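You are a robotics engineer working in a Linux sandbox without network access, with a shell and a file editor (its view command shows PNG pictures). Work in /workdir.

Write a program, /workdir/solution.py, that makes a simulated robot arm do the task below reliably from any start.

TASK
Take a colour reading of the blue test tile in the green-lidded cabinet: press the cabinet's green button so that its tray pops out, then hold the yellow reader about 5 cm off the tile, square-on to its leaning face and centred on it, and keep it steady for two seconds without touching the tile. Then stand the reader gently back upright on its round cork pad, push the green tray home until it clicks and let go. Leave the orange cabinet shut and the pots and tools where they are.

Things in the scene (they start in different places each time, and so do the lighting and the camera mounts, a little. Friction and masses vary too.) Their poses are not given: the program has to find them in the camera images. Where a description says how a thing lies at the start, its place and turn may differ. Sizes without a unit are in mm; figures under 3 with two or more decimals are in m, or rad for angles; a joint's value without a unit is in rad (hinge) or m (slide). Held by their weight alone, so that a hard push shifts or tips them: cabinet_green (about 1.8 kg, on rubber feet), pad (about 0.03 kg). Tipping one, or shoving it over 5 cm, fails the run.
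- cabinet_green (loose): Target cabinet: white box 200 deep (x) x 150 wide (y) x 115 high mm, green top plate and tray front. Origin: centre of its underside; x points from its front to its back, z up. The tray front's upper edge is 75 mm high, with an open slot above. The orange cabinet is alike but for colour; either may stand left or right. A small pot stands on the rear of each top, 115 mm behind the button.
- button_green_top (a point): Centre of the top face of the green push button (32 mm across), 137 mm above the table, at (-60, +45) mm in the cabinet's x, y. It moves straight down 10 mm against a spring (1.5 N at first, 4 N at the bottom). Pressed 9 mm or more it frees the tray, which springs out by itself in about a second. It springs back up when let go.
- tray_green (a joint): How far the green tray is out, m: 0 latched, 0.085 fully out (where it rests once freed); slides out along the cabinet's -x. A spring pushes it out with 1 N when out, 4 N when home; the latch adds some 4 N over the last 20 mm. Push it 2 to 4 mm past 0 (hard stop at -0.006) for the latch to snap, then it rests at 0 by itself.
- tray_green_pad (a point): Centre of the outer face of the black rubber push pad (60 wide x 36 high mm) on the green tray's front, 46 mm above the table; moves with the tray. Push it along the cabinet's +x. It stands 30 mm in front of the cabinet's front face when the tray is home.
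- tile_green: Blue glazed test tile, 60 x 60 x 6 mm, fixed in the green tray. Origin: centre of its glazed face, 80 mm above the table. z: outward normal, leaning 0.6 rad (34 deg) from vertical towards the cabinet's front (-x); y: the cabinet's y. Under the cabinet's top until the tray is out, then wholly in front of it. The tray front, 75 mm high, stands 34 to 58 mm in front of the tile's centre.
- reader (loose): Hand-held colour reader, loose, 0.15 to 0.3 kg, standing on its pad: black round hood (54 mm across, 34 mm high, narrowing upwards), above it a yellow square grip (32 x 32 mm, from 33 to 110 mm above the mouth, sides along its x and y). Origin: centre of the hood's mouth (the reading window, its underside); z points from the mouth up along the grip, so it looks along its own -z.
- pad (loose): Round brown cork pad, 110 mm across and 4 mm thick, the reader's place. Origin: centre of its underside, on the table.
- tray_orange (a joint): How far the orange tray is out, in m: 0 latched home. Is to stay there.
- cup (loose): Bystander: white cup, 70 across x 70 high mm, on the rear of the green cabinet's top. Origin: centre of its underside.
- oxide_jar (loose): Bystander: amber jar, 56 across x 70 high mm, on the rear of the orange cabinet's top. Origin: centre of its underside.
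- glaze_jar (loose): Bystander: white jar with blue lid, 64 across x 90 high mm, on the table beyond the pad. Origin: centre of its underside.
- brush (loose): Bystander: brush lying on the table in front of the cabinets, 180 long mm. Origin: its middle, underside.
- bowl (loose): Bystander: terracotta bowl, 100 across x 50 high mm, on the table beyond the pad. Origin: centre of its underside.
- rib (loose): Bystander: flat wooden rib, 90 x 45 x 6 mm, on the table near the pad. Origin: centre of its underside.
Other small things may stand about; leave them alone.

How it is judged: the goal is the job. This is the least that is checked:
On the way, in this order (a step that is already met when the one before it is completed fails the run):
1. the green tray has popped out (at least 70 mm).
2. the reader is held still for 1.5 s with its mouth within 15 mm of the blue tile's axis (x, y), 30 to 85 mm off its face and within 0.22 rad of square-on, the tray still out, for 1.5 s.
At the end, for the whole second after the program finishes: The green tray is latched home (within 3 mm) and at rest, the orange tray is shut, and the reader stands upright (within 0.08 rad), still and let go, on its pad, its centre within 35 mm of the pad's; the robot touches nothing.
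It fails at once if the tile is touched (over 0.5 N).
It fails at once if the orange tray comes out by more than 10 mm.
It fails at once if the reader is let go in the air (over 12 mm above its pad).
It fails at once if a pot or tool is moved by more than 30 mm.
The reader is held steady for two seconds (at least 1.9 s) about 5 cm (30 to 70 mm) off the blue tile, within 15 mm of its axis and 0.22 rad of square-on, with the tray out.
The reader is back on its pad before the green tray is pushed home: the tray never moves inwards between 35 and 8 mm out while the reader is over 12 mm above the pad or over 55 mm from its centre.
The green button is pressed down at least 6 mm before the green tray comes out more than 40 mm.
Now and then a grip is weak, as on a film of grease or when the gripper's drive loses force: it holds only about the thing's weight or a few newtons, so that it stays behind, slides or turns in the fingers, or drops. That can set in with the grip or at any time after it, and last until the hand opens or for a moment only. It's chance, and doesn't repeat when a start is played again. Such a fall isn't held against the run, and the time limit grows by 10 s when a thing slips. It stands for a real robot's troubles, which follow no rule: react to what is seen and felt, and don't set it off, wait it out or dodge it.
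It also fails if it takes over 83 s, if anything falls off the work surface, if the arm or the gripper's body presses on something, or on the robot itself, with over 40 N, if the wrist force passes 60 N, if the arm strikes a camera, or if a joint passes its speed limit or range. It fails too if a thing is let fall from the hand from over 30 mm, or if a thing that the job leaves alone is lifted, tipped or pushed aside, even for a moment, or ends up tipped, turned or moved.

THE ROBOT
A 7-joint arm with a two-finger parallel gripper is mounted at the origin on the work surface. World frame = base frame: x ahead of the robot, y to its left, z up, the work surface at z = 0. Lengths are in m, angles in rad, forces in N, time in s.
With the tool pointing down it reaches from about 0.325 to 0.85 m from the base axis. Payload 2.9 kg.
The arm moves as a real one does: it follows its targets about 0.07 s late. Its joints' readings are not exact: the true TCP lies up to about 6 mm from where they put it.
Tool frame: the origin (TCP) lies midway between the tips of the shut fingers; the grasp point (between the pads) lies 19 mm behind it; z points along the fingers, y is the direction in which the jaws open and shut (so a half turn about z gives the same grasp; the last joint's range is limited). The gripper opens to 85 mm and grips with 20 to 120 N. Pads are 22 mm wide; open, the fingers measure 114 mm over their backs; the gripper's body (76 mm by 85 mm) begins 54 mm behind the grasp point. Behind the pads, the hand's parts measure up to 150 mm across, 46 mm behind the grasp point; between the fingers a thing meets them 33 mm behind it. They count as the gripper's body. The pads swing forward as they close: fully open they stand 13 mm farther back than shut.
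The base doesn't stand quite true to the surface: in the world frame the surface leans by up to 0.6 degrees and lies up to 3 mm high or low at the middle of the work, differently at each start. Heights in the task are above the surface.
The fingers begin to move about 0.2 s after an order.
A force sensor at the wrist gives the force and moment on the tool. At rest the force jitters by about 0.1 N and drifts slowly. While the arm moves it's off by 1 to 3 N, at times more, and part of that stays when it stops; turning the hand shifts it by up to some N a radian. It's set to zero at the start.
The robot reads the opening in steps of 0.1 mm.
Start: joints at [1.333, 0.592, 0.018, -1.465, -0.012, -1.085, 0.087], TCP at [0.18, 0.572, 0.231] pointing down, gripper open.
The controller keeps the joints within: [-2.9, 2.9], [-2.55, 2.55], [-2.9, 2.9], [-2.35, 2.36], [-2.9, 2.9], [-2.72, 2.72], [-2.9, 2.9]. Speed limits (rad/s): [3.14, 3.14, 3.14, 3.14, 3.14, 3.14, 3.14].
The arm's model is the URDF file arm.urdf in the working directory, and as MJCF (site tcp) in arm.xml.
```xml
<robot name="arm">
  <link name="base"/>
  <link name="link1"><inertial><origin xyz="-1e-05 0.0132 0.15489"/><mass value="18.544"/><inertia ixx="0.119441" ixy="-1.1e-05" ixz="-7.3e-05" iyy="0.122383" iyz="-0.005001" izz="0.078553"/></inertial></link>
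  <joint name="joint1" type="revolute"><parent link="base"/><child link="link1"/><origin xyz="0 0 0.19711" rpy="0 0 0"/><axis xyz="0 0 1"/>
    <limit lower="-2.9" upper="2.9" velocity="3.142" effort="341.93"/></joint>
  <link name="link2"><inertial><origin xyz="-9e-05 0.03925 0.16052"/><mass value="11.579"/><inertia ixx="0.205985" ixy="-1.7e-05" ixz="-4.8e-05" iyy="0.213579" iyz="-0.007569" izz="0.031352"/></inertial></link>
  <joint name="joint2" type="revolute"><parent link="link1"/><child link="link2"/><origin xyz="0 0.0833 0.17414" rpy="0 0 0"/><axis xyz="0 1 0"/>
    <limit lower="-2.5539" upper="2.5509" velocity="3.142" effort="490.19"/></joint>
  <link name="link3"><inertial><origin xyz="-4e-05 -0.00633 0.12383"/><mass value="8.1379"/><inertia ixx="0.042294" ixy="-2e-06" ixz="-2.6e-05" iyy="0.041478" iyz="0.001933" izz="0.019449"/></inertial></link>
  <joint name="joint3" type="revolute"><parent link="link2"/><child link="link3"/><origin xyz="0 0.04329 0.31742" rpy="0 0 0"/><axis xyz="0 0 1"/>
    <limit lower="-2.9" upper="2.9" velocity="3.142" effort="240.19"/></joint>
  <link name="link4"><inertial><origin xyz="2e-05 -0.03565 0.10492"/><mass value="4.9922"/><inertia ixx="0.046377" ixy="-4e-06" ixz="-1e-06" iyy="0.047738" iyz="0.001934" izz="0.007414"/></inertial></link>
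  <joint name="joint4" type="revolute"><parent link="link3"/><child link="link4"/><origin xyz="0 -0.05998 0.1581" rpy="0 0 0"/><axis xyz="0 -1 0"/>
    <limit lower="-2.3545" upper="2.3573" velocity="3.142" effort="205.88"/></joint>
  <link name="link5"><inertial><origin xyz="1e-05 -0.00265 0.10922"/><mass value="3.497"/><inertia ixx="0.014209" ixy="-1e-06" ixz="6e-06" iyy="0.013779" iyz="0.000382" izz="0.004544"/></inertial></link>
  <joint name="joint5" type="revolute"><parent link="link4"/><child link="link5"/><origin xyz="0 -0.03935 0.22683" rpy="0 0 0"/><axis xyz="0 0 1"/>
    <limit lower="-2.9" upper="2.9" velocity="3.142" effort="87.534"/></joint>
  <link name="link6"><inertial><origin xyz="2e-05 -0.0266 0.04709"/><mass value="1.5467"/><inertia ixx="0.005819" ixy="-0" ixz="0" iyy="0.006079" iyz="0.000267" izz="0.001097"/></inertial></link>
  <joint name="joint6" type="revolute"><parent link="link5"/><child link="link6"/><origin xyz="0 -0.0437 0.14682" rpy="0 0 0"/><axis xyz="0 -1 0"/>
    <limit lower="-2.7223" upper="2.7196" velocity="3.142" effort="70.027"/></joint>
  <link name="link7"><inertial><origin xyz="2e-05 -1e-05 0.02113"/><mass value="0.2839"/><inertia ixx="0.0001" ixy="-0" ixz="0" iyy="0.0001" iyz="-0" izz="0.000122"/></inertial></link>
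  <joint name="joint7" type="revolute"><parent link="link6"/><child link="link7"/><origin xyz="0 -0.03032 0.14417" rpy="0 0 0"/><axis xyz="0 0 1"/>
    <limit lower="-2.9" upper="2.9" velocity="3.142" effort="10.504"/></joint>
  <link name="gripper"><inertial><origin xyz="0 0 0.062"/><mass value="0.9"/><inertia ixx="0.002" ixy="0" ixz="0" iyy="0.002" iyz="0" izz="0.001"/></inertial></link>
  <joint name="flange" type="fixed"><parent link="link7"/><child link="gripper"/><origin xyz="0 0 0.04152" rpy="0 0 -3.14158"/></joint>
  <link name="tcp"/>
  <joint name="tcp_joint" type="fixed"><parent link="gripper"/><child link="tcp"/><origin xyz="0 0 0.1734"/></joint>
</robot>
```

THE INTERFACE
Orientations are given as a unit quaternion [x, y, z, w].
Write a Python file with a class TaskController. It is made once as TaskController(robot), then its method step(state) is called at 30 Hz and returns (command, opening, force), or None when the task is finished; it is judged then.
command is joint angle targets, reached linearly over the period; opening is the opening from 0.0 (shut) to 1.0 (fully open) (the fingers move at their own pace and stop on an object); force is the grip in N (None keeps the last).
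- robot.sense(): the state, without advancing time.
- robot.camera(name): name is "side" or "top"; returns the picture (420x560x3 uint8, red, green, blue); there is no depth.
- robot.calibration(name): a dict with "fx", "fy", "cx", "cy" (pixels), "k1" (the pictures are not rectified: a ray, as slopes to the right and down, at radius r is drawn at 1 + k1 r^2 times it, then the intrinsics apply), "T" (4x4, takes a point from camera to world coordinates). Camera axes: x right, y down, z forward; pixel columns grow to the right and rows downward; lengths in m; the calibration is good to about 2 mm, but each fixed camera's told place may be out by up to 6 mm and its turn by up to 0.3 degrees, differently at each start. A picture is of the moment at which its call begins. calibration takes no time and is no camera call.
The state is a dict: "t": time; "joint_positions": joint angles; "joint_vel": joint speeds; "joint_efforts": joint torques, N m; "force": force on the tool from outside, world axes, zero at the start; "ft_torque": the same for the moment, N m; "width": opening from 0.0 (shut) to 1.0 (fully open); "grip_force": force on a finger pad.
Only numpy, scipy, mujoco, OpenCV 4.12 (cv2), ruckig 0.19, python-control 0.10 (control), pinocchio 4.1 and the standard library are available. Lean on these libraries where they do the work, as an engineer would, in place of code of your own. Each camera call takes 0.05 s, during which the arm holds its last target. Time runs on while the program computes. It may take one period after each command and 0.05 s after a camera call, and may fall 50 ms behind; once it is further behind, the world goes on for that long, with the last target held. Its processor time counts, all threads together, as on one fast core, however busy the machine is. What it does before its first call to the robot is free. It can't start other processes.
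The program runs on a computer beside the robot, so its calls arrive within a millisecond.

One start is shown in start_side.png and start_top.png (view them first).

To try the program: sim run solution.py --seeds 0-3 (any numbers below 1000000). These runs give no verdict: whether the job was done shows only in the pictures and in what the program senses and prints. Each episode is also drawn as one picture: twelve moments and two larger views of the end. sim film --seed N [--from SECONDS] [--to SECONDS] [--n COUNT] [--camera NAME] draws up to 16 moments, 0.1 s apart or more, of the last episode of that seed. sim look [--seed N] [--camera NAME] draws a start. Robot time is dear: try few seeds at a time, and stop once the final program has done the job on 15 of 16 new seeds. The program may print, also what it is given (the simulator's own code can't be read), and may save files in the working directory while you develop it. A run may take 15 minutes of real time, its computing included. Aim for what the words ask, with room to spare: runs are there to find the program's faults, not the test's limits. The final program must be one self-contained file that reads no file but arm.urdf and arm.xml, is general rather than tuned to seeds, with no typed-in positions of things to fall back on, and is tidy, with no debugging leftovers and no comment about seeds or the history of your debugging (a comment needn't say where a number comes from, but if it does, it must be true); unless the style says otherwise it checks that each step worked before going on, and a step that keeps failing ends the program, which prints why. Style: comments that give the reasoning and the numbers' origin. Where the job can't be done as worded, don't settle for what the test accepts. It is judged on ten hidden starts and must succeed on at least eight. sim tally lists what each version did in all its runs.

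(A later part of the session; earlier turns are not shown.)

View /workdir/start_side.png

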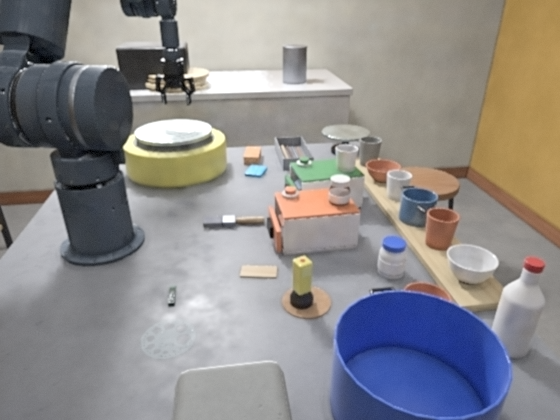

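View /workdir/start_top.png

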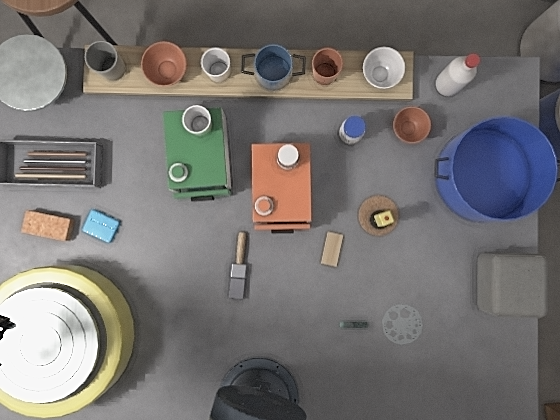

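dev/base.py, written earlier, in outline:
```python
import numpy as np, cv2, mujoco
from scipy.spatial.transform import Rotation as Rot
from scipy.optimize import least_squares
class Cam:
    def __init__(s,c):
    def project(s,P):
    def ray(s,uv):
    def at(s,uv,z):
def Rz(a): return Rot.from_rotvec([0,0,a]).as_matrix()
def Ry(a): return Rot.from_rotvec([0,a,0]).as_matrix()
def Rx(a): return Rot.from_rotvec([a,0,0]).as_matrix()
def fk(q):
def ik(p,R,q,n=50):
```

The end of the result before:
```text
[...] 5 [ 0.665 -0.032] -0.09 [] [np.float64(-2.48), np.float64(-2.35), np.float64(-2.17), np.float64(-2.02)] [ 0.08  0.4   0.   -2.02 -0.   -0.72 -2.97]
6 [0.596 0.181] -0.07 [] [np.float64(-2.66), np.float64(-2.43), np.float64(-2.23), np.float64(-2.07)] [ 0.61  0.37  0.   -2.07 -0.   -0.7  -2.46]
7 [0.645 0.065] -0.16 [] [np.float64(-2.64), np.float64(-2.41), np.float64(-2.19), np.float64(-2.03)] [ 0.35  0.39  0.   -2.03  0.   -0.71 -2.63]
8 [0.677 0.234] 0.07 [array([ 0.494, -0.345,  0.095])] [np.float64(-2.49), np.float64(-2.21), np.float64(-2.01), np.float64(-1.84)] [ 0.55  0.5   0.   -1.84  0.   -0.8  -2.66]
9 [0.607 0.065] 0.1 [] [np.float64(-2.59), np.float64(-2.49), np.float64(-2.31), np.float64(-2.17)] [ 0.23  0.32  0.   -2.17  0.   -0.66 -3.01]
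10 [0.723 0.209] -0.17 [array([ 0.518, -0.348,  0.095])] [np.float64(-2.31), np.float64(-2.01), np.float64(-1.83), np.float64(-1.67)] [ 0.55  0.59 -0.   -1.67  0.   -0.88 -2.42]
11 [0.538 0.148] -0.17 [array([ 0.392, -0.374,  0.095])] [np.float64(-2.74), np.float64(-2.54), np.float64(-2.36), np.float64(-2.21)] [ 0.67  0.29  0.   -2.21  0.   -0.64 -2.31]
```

```bash
cd /workdir; cat > dev/proto.py <<'E'
import sys; sys.path.insert(0,'/workdir/dev')
from base import *
import pickle,time
DOWN=np.diag([1,-1,-1.])
def reader(img,cam):
    f=cv2.GaussianBlur(img,(3,3),0).astype(float); R,G,B=f[...,0],f[...,1],f[...,2]
    y=((G-B>0.3*G)&(G>0.82*R)&(G<1.1*R)&(G>100)).astype('u1'); y=cv2.morphologyEx(y,cv2.MORPH_CLOSE,np.ones((3,3)))
    n,l,st,ce=cv2.connectedComponentsWithStats(y)
    i=max([i for i in range(1,n) if st[i,0]>300 and 170<st[i,1]<300],key=lambda i:st[i,4])
    s=G-0.5*R-0.5*B+0.3*(G-B); c=cam.at(ce[i],0.08); best=None
    m=(y>0)&(l==i); x0,y0=ce[i].astype(int)-16; M=cv2.resize(m[y0:y0+32,x0:x0+32].astype('f4'),None,fx=4,fy=4)
    for a in np.arange(0,np.pi/2,0.04):
        P=np.array([[x,yy,z] for x in(-.016,.016) for yy in(-.016,.016) for z in(.037,.114)])@Rz(a).T+[c[0],c[1],0]
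        u=(cam.project(P)-[x0,y0]+.5)*4-.5; T=np.zeros((128,128),'f4'); cv2.fillConvexPoly(T,cv2.convexHull(u.round().astype('i4')),1)
        r=cv2.matchTemplate(M,T[12:-12,12:-12],cv2.TM_CCOEFF_NORMED); _,v,_,loc=cv2.minMaxLoc(r)
        if best is None or v>best[0]: best=(v,a,cam.at(cam.project(c)+(np.array(loc)-12)/4,0.08))
    return best
class TaskController:
    def __init__(s,robot):
        s.r=robot; s.g=s.job(); s.log=[]; s.pics={}; s.w=1.; s.f=60; s.q=None
    def step(s,st):
        s.st=st
        if s.q is None: s.q=np.array(st['joint_positions'])
        try: next(s.g)
        except StopIteration:
            pickle.dump(dict(log=s.log,pics=s.pics,cal={n:s.r.calibration(n) for n in('top','side')},info=s.info),open('/workdir/dev/p_%d.pkl'%(s.r.calibration('top')['T'][0][3]*1e5),'wb')); return None
        s.log.append((st,s.q.copy(),s.w)); return s.q,s.w,s.f
    def snap(s,k):
        yield from s.wait(.3)
        s.pics[k]=(s.r.camera('top'),s.r.camera('side'),s.r.sense()); print(k,round(s.st['t'],2),s.st['force'].round(2),s.st['ft_torque'].round(3),round(s.st['width'],3),round(s.st['grip_force'],1))
    def wait(s,t):
        for _ in range(int(t*30)): yield
    def move(s,p,R,T,stop=None):
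        p0,R0=fk(s.q); w=Rot.from_matrix(R@R0.T).as_rotvec(); n=int(T*30)
        for i in range(1,n+1):
            u=i/n
            if not stop: u=u**3*(10-15*u+6*u*u)
            s.q,e=ik(p0+(p-p0)*u,Rot.from_rotvec(w*u).as_matrix()@R0,s.q,5); yield
            if stop and stop(): print('stop',fk(s.st['joint_positions'])[0].round(4),fk(s.q)[0].round(4),s.st['force'].round(1)); return
    def job(s):
        cam=Cam(s.r.calibration('top')); yield from s.snap('start')
        o,a,_=crude(s.pics['start'][0],cam); v,b,r=reader(s.pics['start'][0],cam); print(o,a,v,b,r); s.info=(o,a,b,r)
        C=lambda *p:np.r_[o,0]+Rz(a)@p; H=Rz(a)@DOWN; s.w=0
        yield from s.move(C(-.2,.045,.23),H,2.0)
        yield from s.move(C(-.06,.045,.16),H,1.0); yield from s.snap('abovebutton')
        F=s.st['force'].copy()
        yield from s.move(C(-.06,.045,.115),H,2.5,lambda:s.st['force'][2]-F[2]>8); yield from s.snap('pressed')
        yield from s.move(C(-.06,.045,.23),H,.8)
        b=(b+1.1)%(np.pi/2)-1.1; G=Rz(b)@Ry(.6)@DOWN; g=np.r_[r[:2],.092]+.017*G[:,2]
        yield from s.move(g*[1,1,0]+[0,0,.23],G,2.0); yield from s.snap('abovereader_shut'); s.w=.9
        yield from s.move(g+[0,0,.06],G,1.0); yield from s.snap('abovereader')
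        yield from s.move(g,G,1.0); yield from s.snap('around'); s.w=0
        yield from s.wait(.8); yield from s.snap('gripped')
        yield from s.move(g+[0,0,.02],G,.6); yield from s.snap('lifted')
        yield from s.move(g+[0,0,.17],G,.8); yield from s.snap('lifted2')
        n=Rz(a)@[-np.sin(.6),0,np.cos(.6)]; t=C(-.157,0,.08)+n*(.05+.088)+[0,0,-.017]
        yield from s.move(t+[0,0,.07],H,2.0); yield from s.snap('abovetile')
        yield from s.move(t,H,1.0); yield from s.snap('read'); yield from s.wait(2); yield from s.snap('read2')
        yield from s.move(t+[0,0,.07],H,.8)
        yield from s.move(g+[0,0,.17],G,2.0)
        yield from s.move(g+[0,0,.012],G,1.0); yield from s.snap('abovepad'); F=s.st['force'].copy()
        yield from s.move(g+[0,0,-.008],G,1.5,lambda:s.st['force'][2]-F[2]>3); yield from s.snap('down'); s.w=.9
        yield from s.wait(.8)
        yield from s.move(g+[0,0,.15],G,1.0); s.w=0; yield from s.snap('left')
        yield from s.move(C(-.25,0,.2),H,2.0)
        yield from s.move(C(-.25,0,.046),H,1.2); yield from s.snap('prepush'); F=s.st['force'].copy()
        yield from s.move(C(-.17,0,.046),Rz(a)@Ry(-.15)@DOWN,2.0,lambda:False)
        yield from s.move(C(-.12,0,.046),Rz(a)@Ry(-.15)@DOWN,4.0,lambda:(F-s.st['force'])@Rz(a)[:,0]>12); yield from s.snap('pushed')
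        yield from s.move(C(-.18,0,.046),H,1); yield from s.move(C(-.18,0,.2),H,1); yield from s.snap('end')
E
sim run dev/proto.py --seeds 0,1; ls dev pics
```

```text
seed 0: ran (43.1 s)
  peaks (forces smoothed over 0.04 s; joint_speed as a share of its limit): {'wrist_N': 17.32, 'joint_speed': 0.44}
  printed:
    start 0.3 [-0.25 -0.14 -0.02] [-0.006  0.001  0.007] 1.0 0.0
    [0.59235817 0.30365364] -0.18097817451158793 0.49230605363845825 1.56 [ 0.40714798 -0.26269663  0.08      ]
    abovebutton 3.7 [ 0.32 -0.48 -0.03] [-0.013 -0.006 -0.005] 0.0 0.0
    stop [0.5415 0.3586 0.1283] [0.5414 0.3587 0.127 ] [-1.7 -0.1  9.3]
    pressed 5.93 [-4.41 -0.78 16.26] [-0.074  1.081  0.006] 0.0 8.2
    abovereader_shut 9.13 [ 0.24 -0.43 -0.34] [-0.021 -0.519  0.002] 0.0 0.0
    abovereader 10.53 [ 0.41 -0.47 -0.4 ] [-0.034 -0.508 -0.003] 0.9 0.0
    around 11.93 [ 0.62 -0.5  -0.4 ] [-0.026 -0.523 -0.002] 0.9 0.0
    gripped 13.13 [0.77 0.78 6.36] [ 0.107  0.201 -0.14 ] 0.374 58.1
    lifted 14.13 [-0.01 -0.24 -2.84] [-0.018 -0.79   0.004] 0.374 57.9
    lifted2 15.33 [-0.29 -0.3  -3.33] [-0.008 -0.774 -0.011] 0.374 57.9
    abovetile 17.73 [ 0.12 -0.62 -2.79] [-0.023  0.019 -0.005] 0.374 57.8
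    read 19.13 [ 0.59 -0.77 -2.55] [-0.024  0.028 -0.007] 0.374 57.8
    read2 21.53 [ 0.68 -0.27 -2.15] [-0.011  0.011 -0.001] 0.374 57.8
    abovepad 25.73 [ 0.26 -0.44 -2.2 ] [-0.031 -0.809 -0.   ] 0.374 57.9
    stop [ 0.3977 -0.2624  0.0782] [ 0.3975 -0.2626  0.0771] [1.6 1.1 4.4]
    down 27.1 [2.14 1.84 8.48] [ 0.406  0.175 -0.266] 0.374 59.0
    left 29.3 [ 0.21 -0.58 -0.59] [-0.026 -0.52   0.004] 0.75 0.0
    prepush 32.9 [ 0.2  -0.61  0.18] [-0.027 -0.    -0.005] 0.0 0.0
    pushed 39.3 [-4.58  0.73 -3.7 ] [ 0.195  1.293 -0.   ] -0.0 2.4
    end 41.7 [ 0.56 -0.41  0.02] [-0.02   0.    -0.014] 0.0 0.0
seed 1: ran (43.06 s, 0.12 s of it while the program computed)
  peaks (forces smoothed over 0.04 s; joint_speed as a share of its limit): {'wrist_N': 23.05, 'joint_speed': 0.4}
  printed:
    start 0.3 [-0.17  0.09  0.02] [-0.003  0.007 -0.005] 1.0 0.0
    [0.6664129  0.02573152] 0.16502004720664265 0.5942211747169495 0.64 [ 0.4984856  -0.29618994  0.08      ]
    abovebutton 3.75 [-0.13  0.4  -0.64] [0.003 0.029 0.002] 0.0 0.0
    stop [0.5998 0.0596 0.1226] [0.5998 0.0603 0.121 ] [-5.   1.9 15.7]
    pressed 6.32 [-7.08  2.2  22.1 ] [0.436 1.385 0.006] 0.0 11.1
    abovereader_shut 9.52 [-0.4   0.4   0.36] [-0.388 -0.299 -0.003] 0.0 0.0
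    abovereader 10.92 [-0.15  0.3   0.2 ] [-0.403 -0.294  0.005] 0.9 0.0
    around 12.32 [-0.37  0.16  0.3 ] [-0.397 -0.29  -0.003] 0.9 0.0
    gripped 13.52 [-0.45 -0.    5.95] [-0.056  0.195  0.026] 0.387 59.2
    lifted 14.52 [-0.66  0.4  -2.32] [-0.607 -0.443 -0.007] 0.387 59.2
    lifted2 15.72 [-0.59  0.36 -3.2 ] [-0.631 -0.435 -0.004] 0.387 59.2
    abovetile 18.12 [-0.29  0.16 -2.29] [-0.014  0.08   0.006] 0.387 59.6
    read 19.52 [-0.2  -0.02 -2.42] [-0.01   0.086 -0.002] 0.387 59.6
    read2 21.92 [-0.27 -0.13 -2.37] [-0.024  0.081 -0.003] 0.387 59.6
    abovepad 26.12 [-0.05  0.22 -2.14] [-0.6   -0.459 -0.026] 0.387 59.1
    stop [ 0.492  -0.2889  0.0781] [ 0.4928 -0.2885  0.0771] [0.8 0.5 4.7]
    down 27.48 [1.35 0.7  8.71] [ 0.395  0.03  -0.179] 0.387 59.8
    left 29.68 [-0.24  0.32 -0.16] [-0.413 -0.29   0.009] 0.75 0.0
    prepush 33.28 [-0.34  0.06  0.12] [ 0.003  0.019 -0.002] 0.0 0.0
    stop [0.5384 0.0045 0.0455] [0.5419 0.005  0.046 ] [-12.5  -2.2   7.9]
    pushed 39.18 [-14.51  -2.3   11.15] [-0.451  2.652  0.008] -0.0 7.3
    end 41.58 [-0.66 -0.03  0.56] [0.013 0.003 0.004] 0.0 0.0
seed 0 drawn, picture: /workdir/pics/film_6_0.png
seed 1 drawn, picture: /workdir/pics/film_6_1.png
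2 run
dev:
base.py
g_1799221668656.pkl
g_1799221668680.pkl
g_1799221668875.pkl
g_1799221669674.pkl
grab.py
looks
m_side.png
m_top.png
p_41003.pkl
p_41542.pkl
proto.py
z.py
z0.png
z1.png

pics:
film_6_0.png
film_6_1.png
look_1.png
look_10.png
look_11.png
look_12.png
look_13.png
look_14.png
look_15.png
look_16.png
look_17.png
look_18.png
look_19.png
look_2.png
look_20.png
look_21.png
look_22.png
look_23.png
look_24.png
look_25.png
look_26.png
look_27.png
look_28.png
look_29.png
look_3.png
look_30.png
look_4.png
look_5.png
look_6.png
look_7.png
look_8.png
look_9.png
```

View /workdir/pics/film_6_0.png

```bash
cd /workdir; cat > dev/z2.py <<'E'
import sys; sys.path.insert(0,'dev')
from base import *; import pickle
D=pickle.load(open(sys.argv[1],'rb')); keys=sys.argv[2].split(','); tiles=[]
for k in keys:
    col=[]
    p,R=fk(D['pics'][k][2]['joint_positions'])
    for j,n in enumerate(('top','side')):
        c=Cam(D['cal'][n]); u=c.project(p); im=cv2.getRectSubPix(D['pics'][k][j],(97,97),tuple(map(float,u.round())))
        im=cv2.resize(im,None,fx=5,fy=5,interpolation=cv2.INTER_CUBIC)[...,::-1].copy()
        cv2.circle(im,tuple(((u-u.round()+48.5)*5).astype(int)),2,(0,0,255),-1); cv2.putText(im,k,(5,20),0,.7,(255,255,0),2); col.append(im)
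    tiles.append(np.vstack(col))
cv2.imwrite('dev/z.png',np.vstack([np.hstack(tiles[i:i+4]) for i in range(0,len(tiles),4)]))
E
python3 dev/z2.py dev/p_41542.pkl abovebutton,abovereader_shut,around,lifted,lifted2,read,prepush,pushed; cp dev/z.png dev/z0.png; python3 dev/z2.py dev/p_41003.pkl abovebutton,abovereader_shut,around,lifted,lifted2,read,prepush,pushed
```

View /workdir/dev/z0.png

View /workdir/dev/z.png

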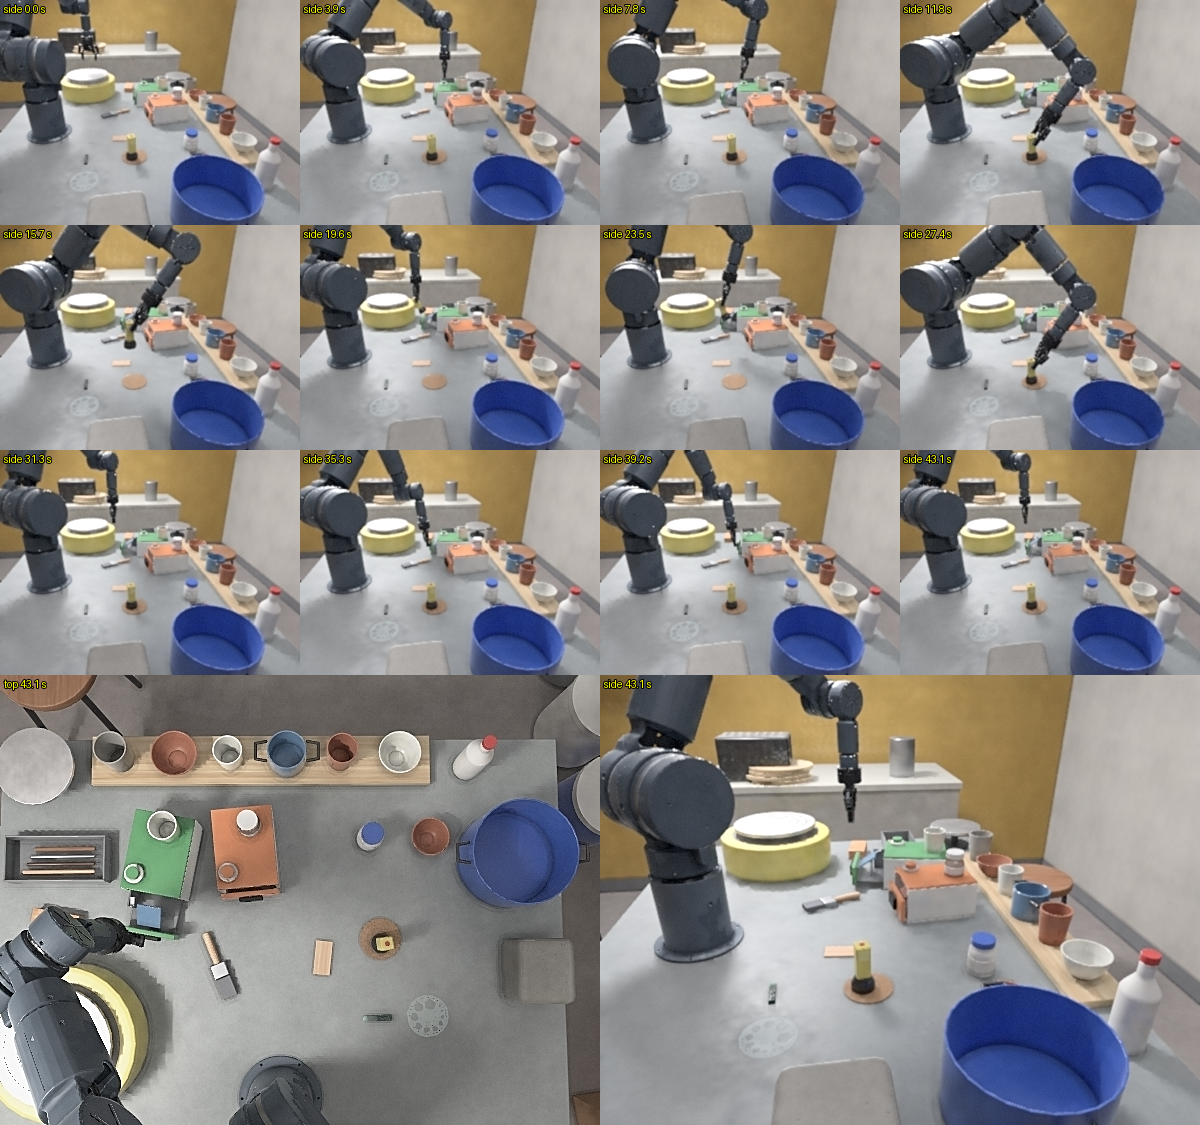

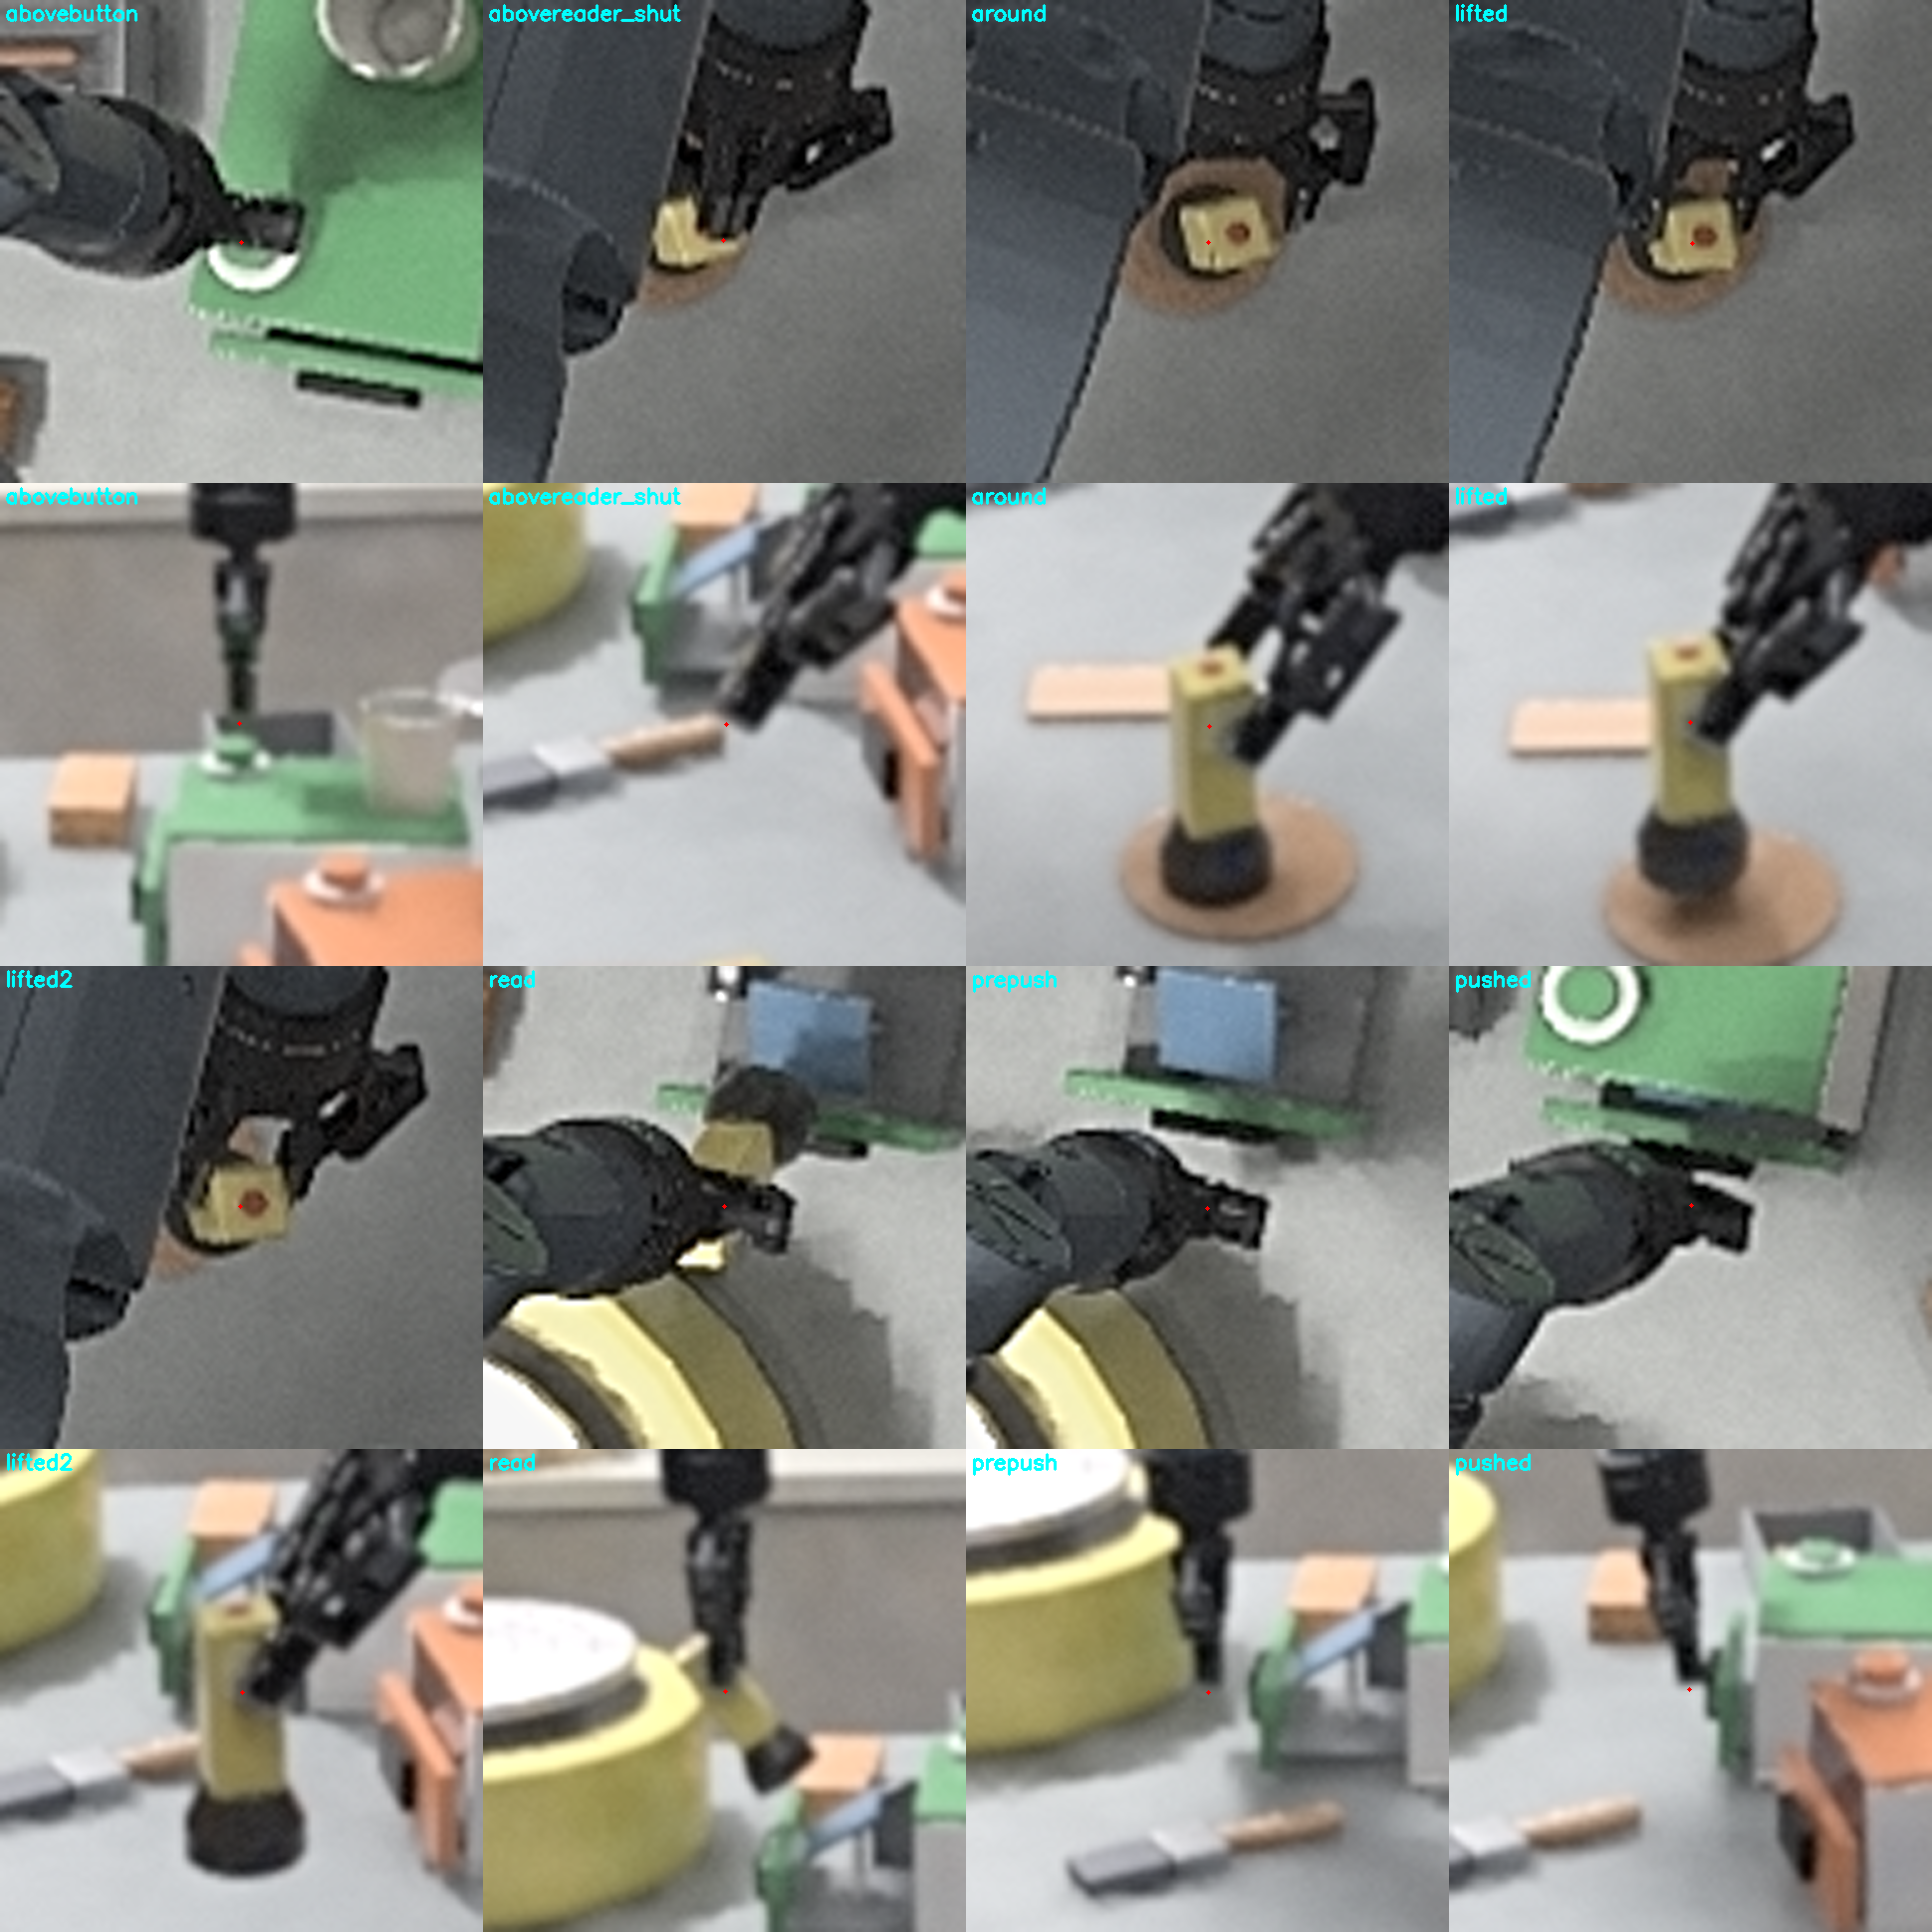

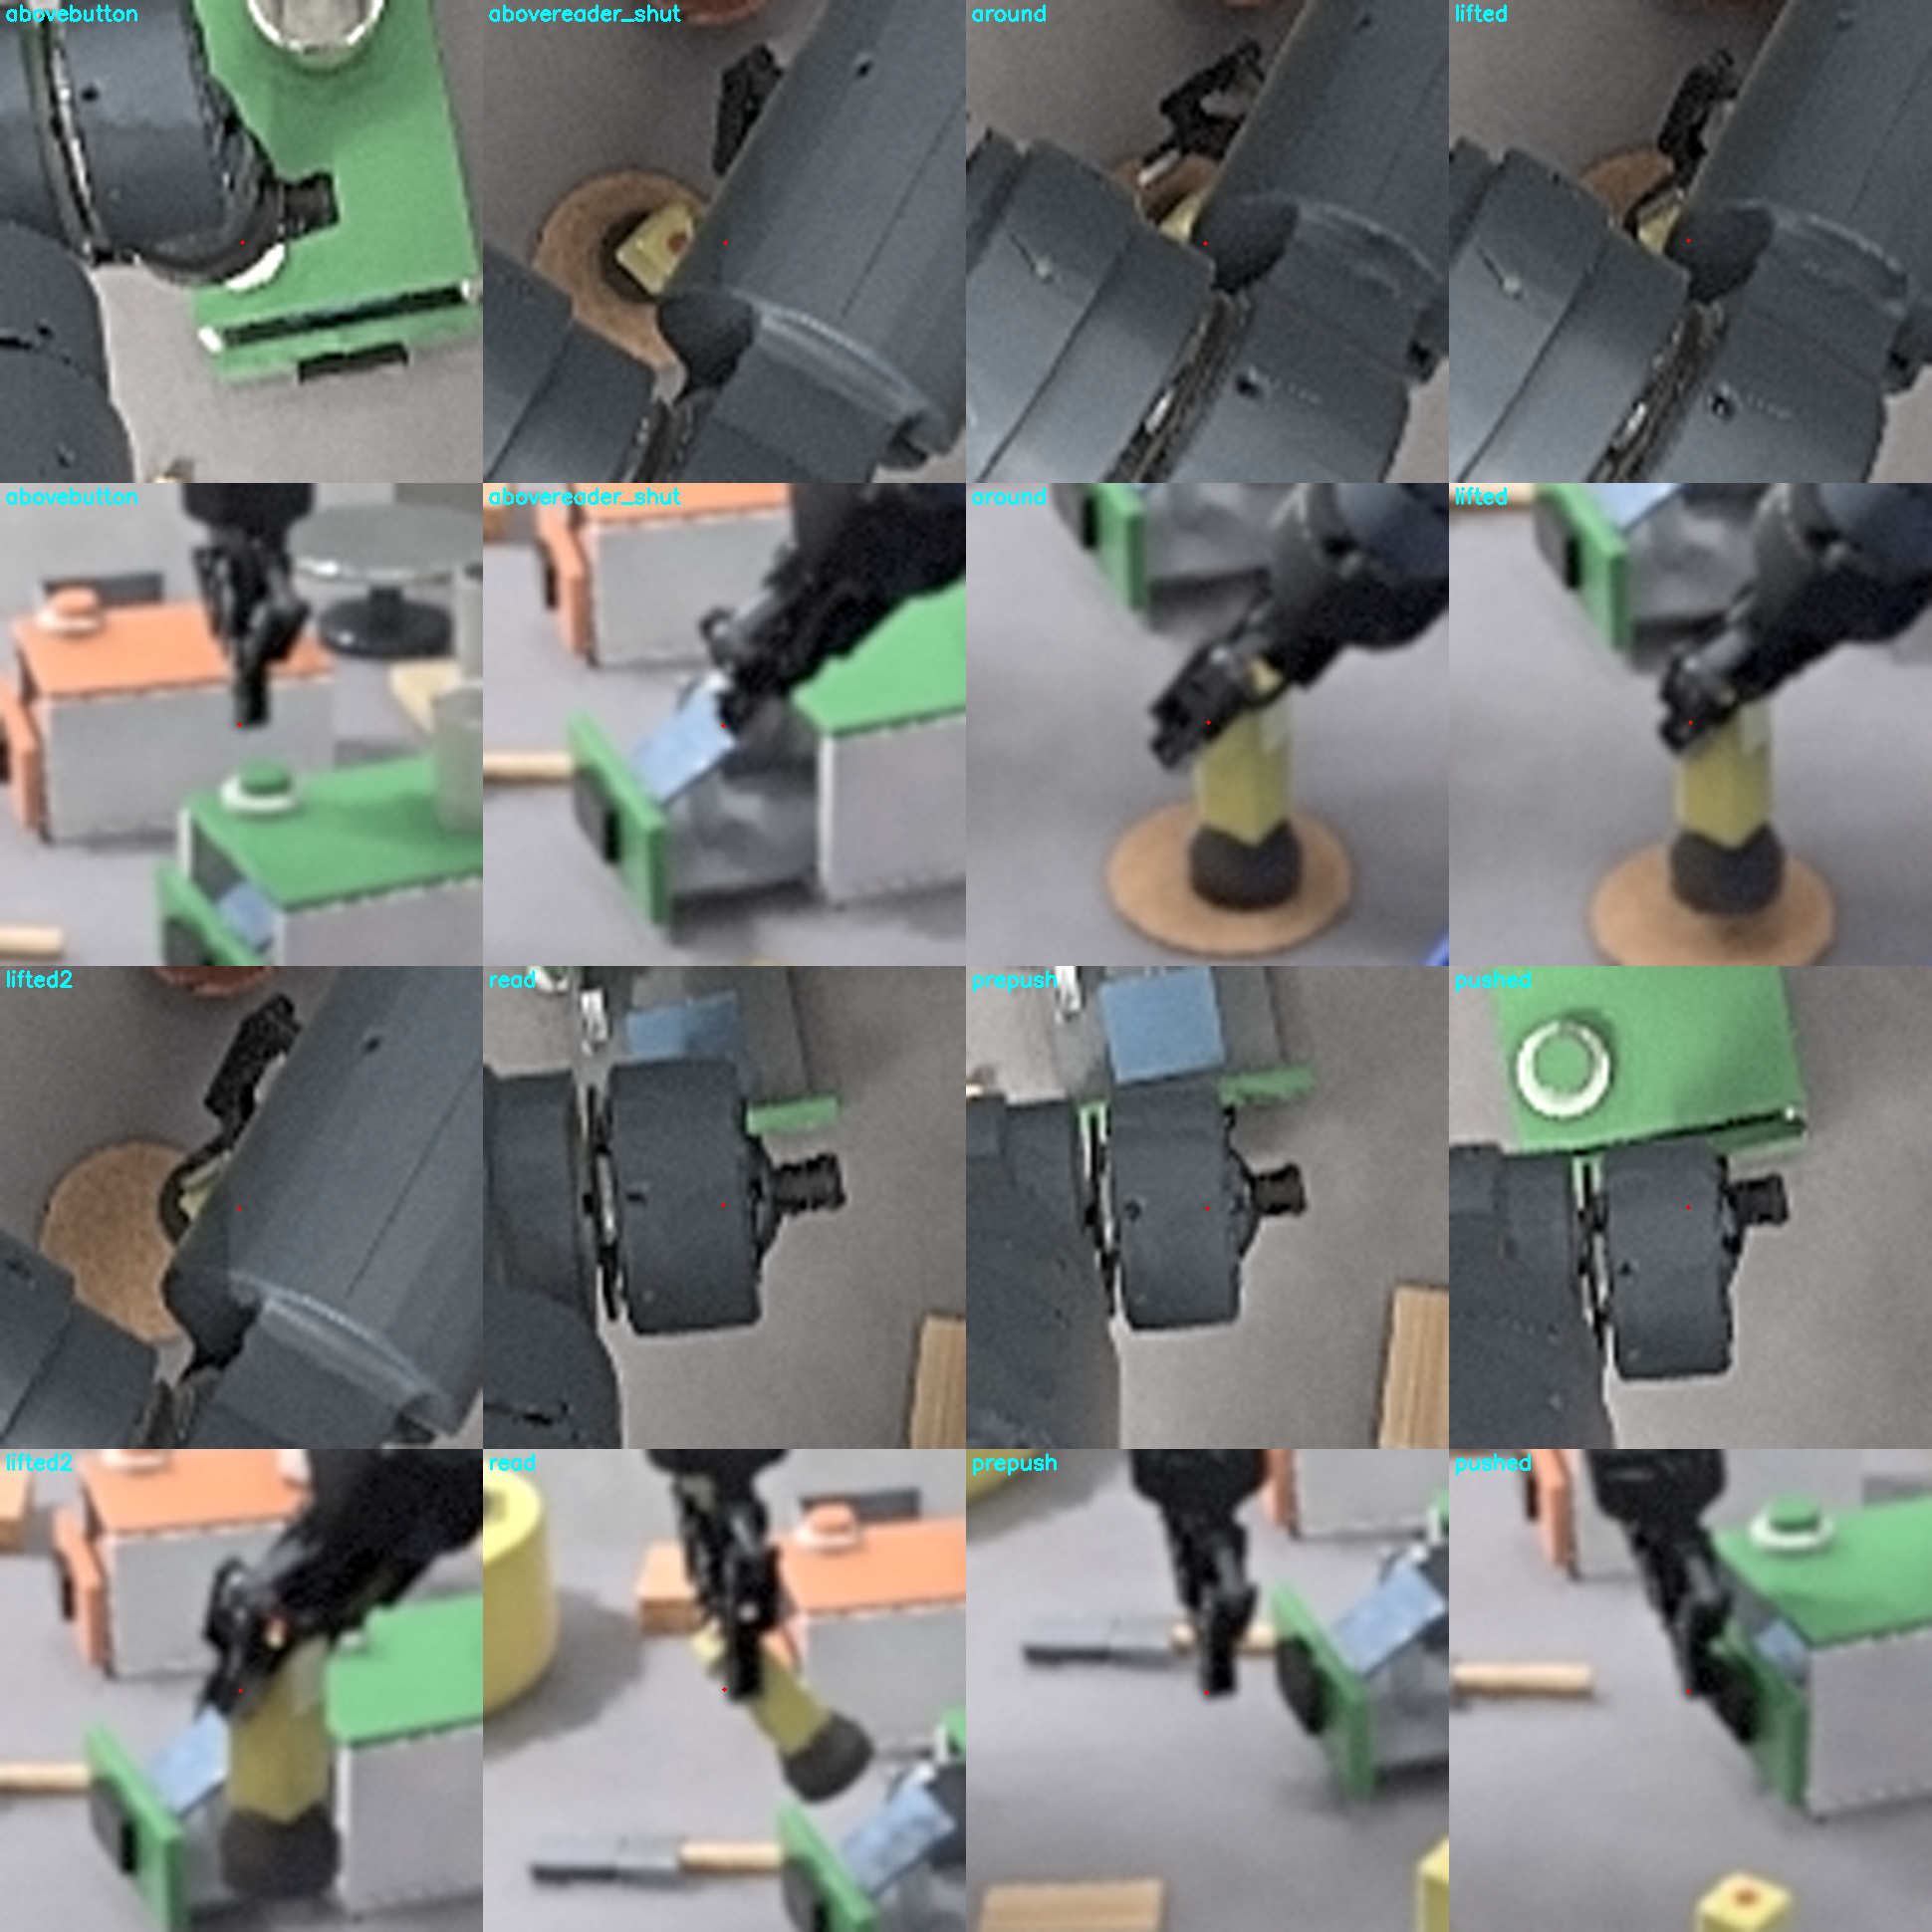

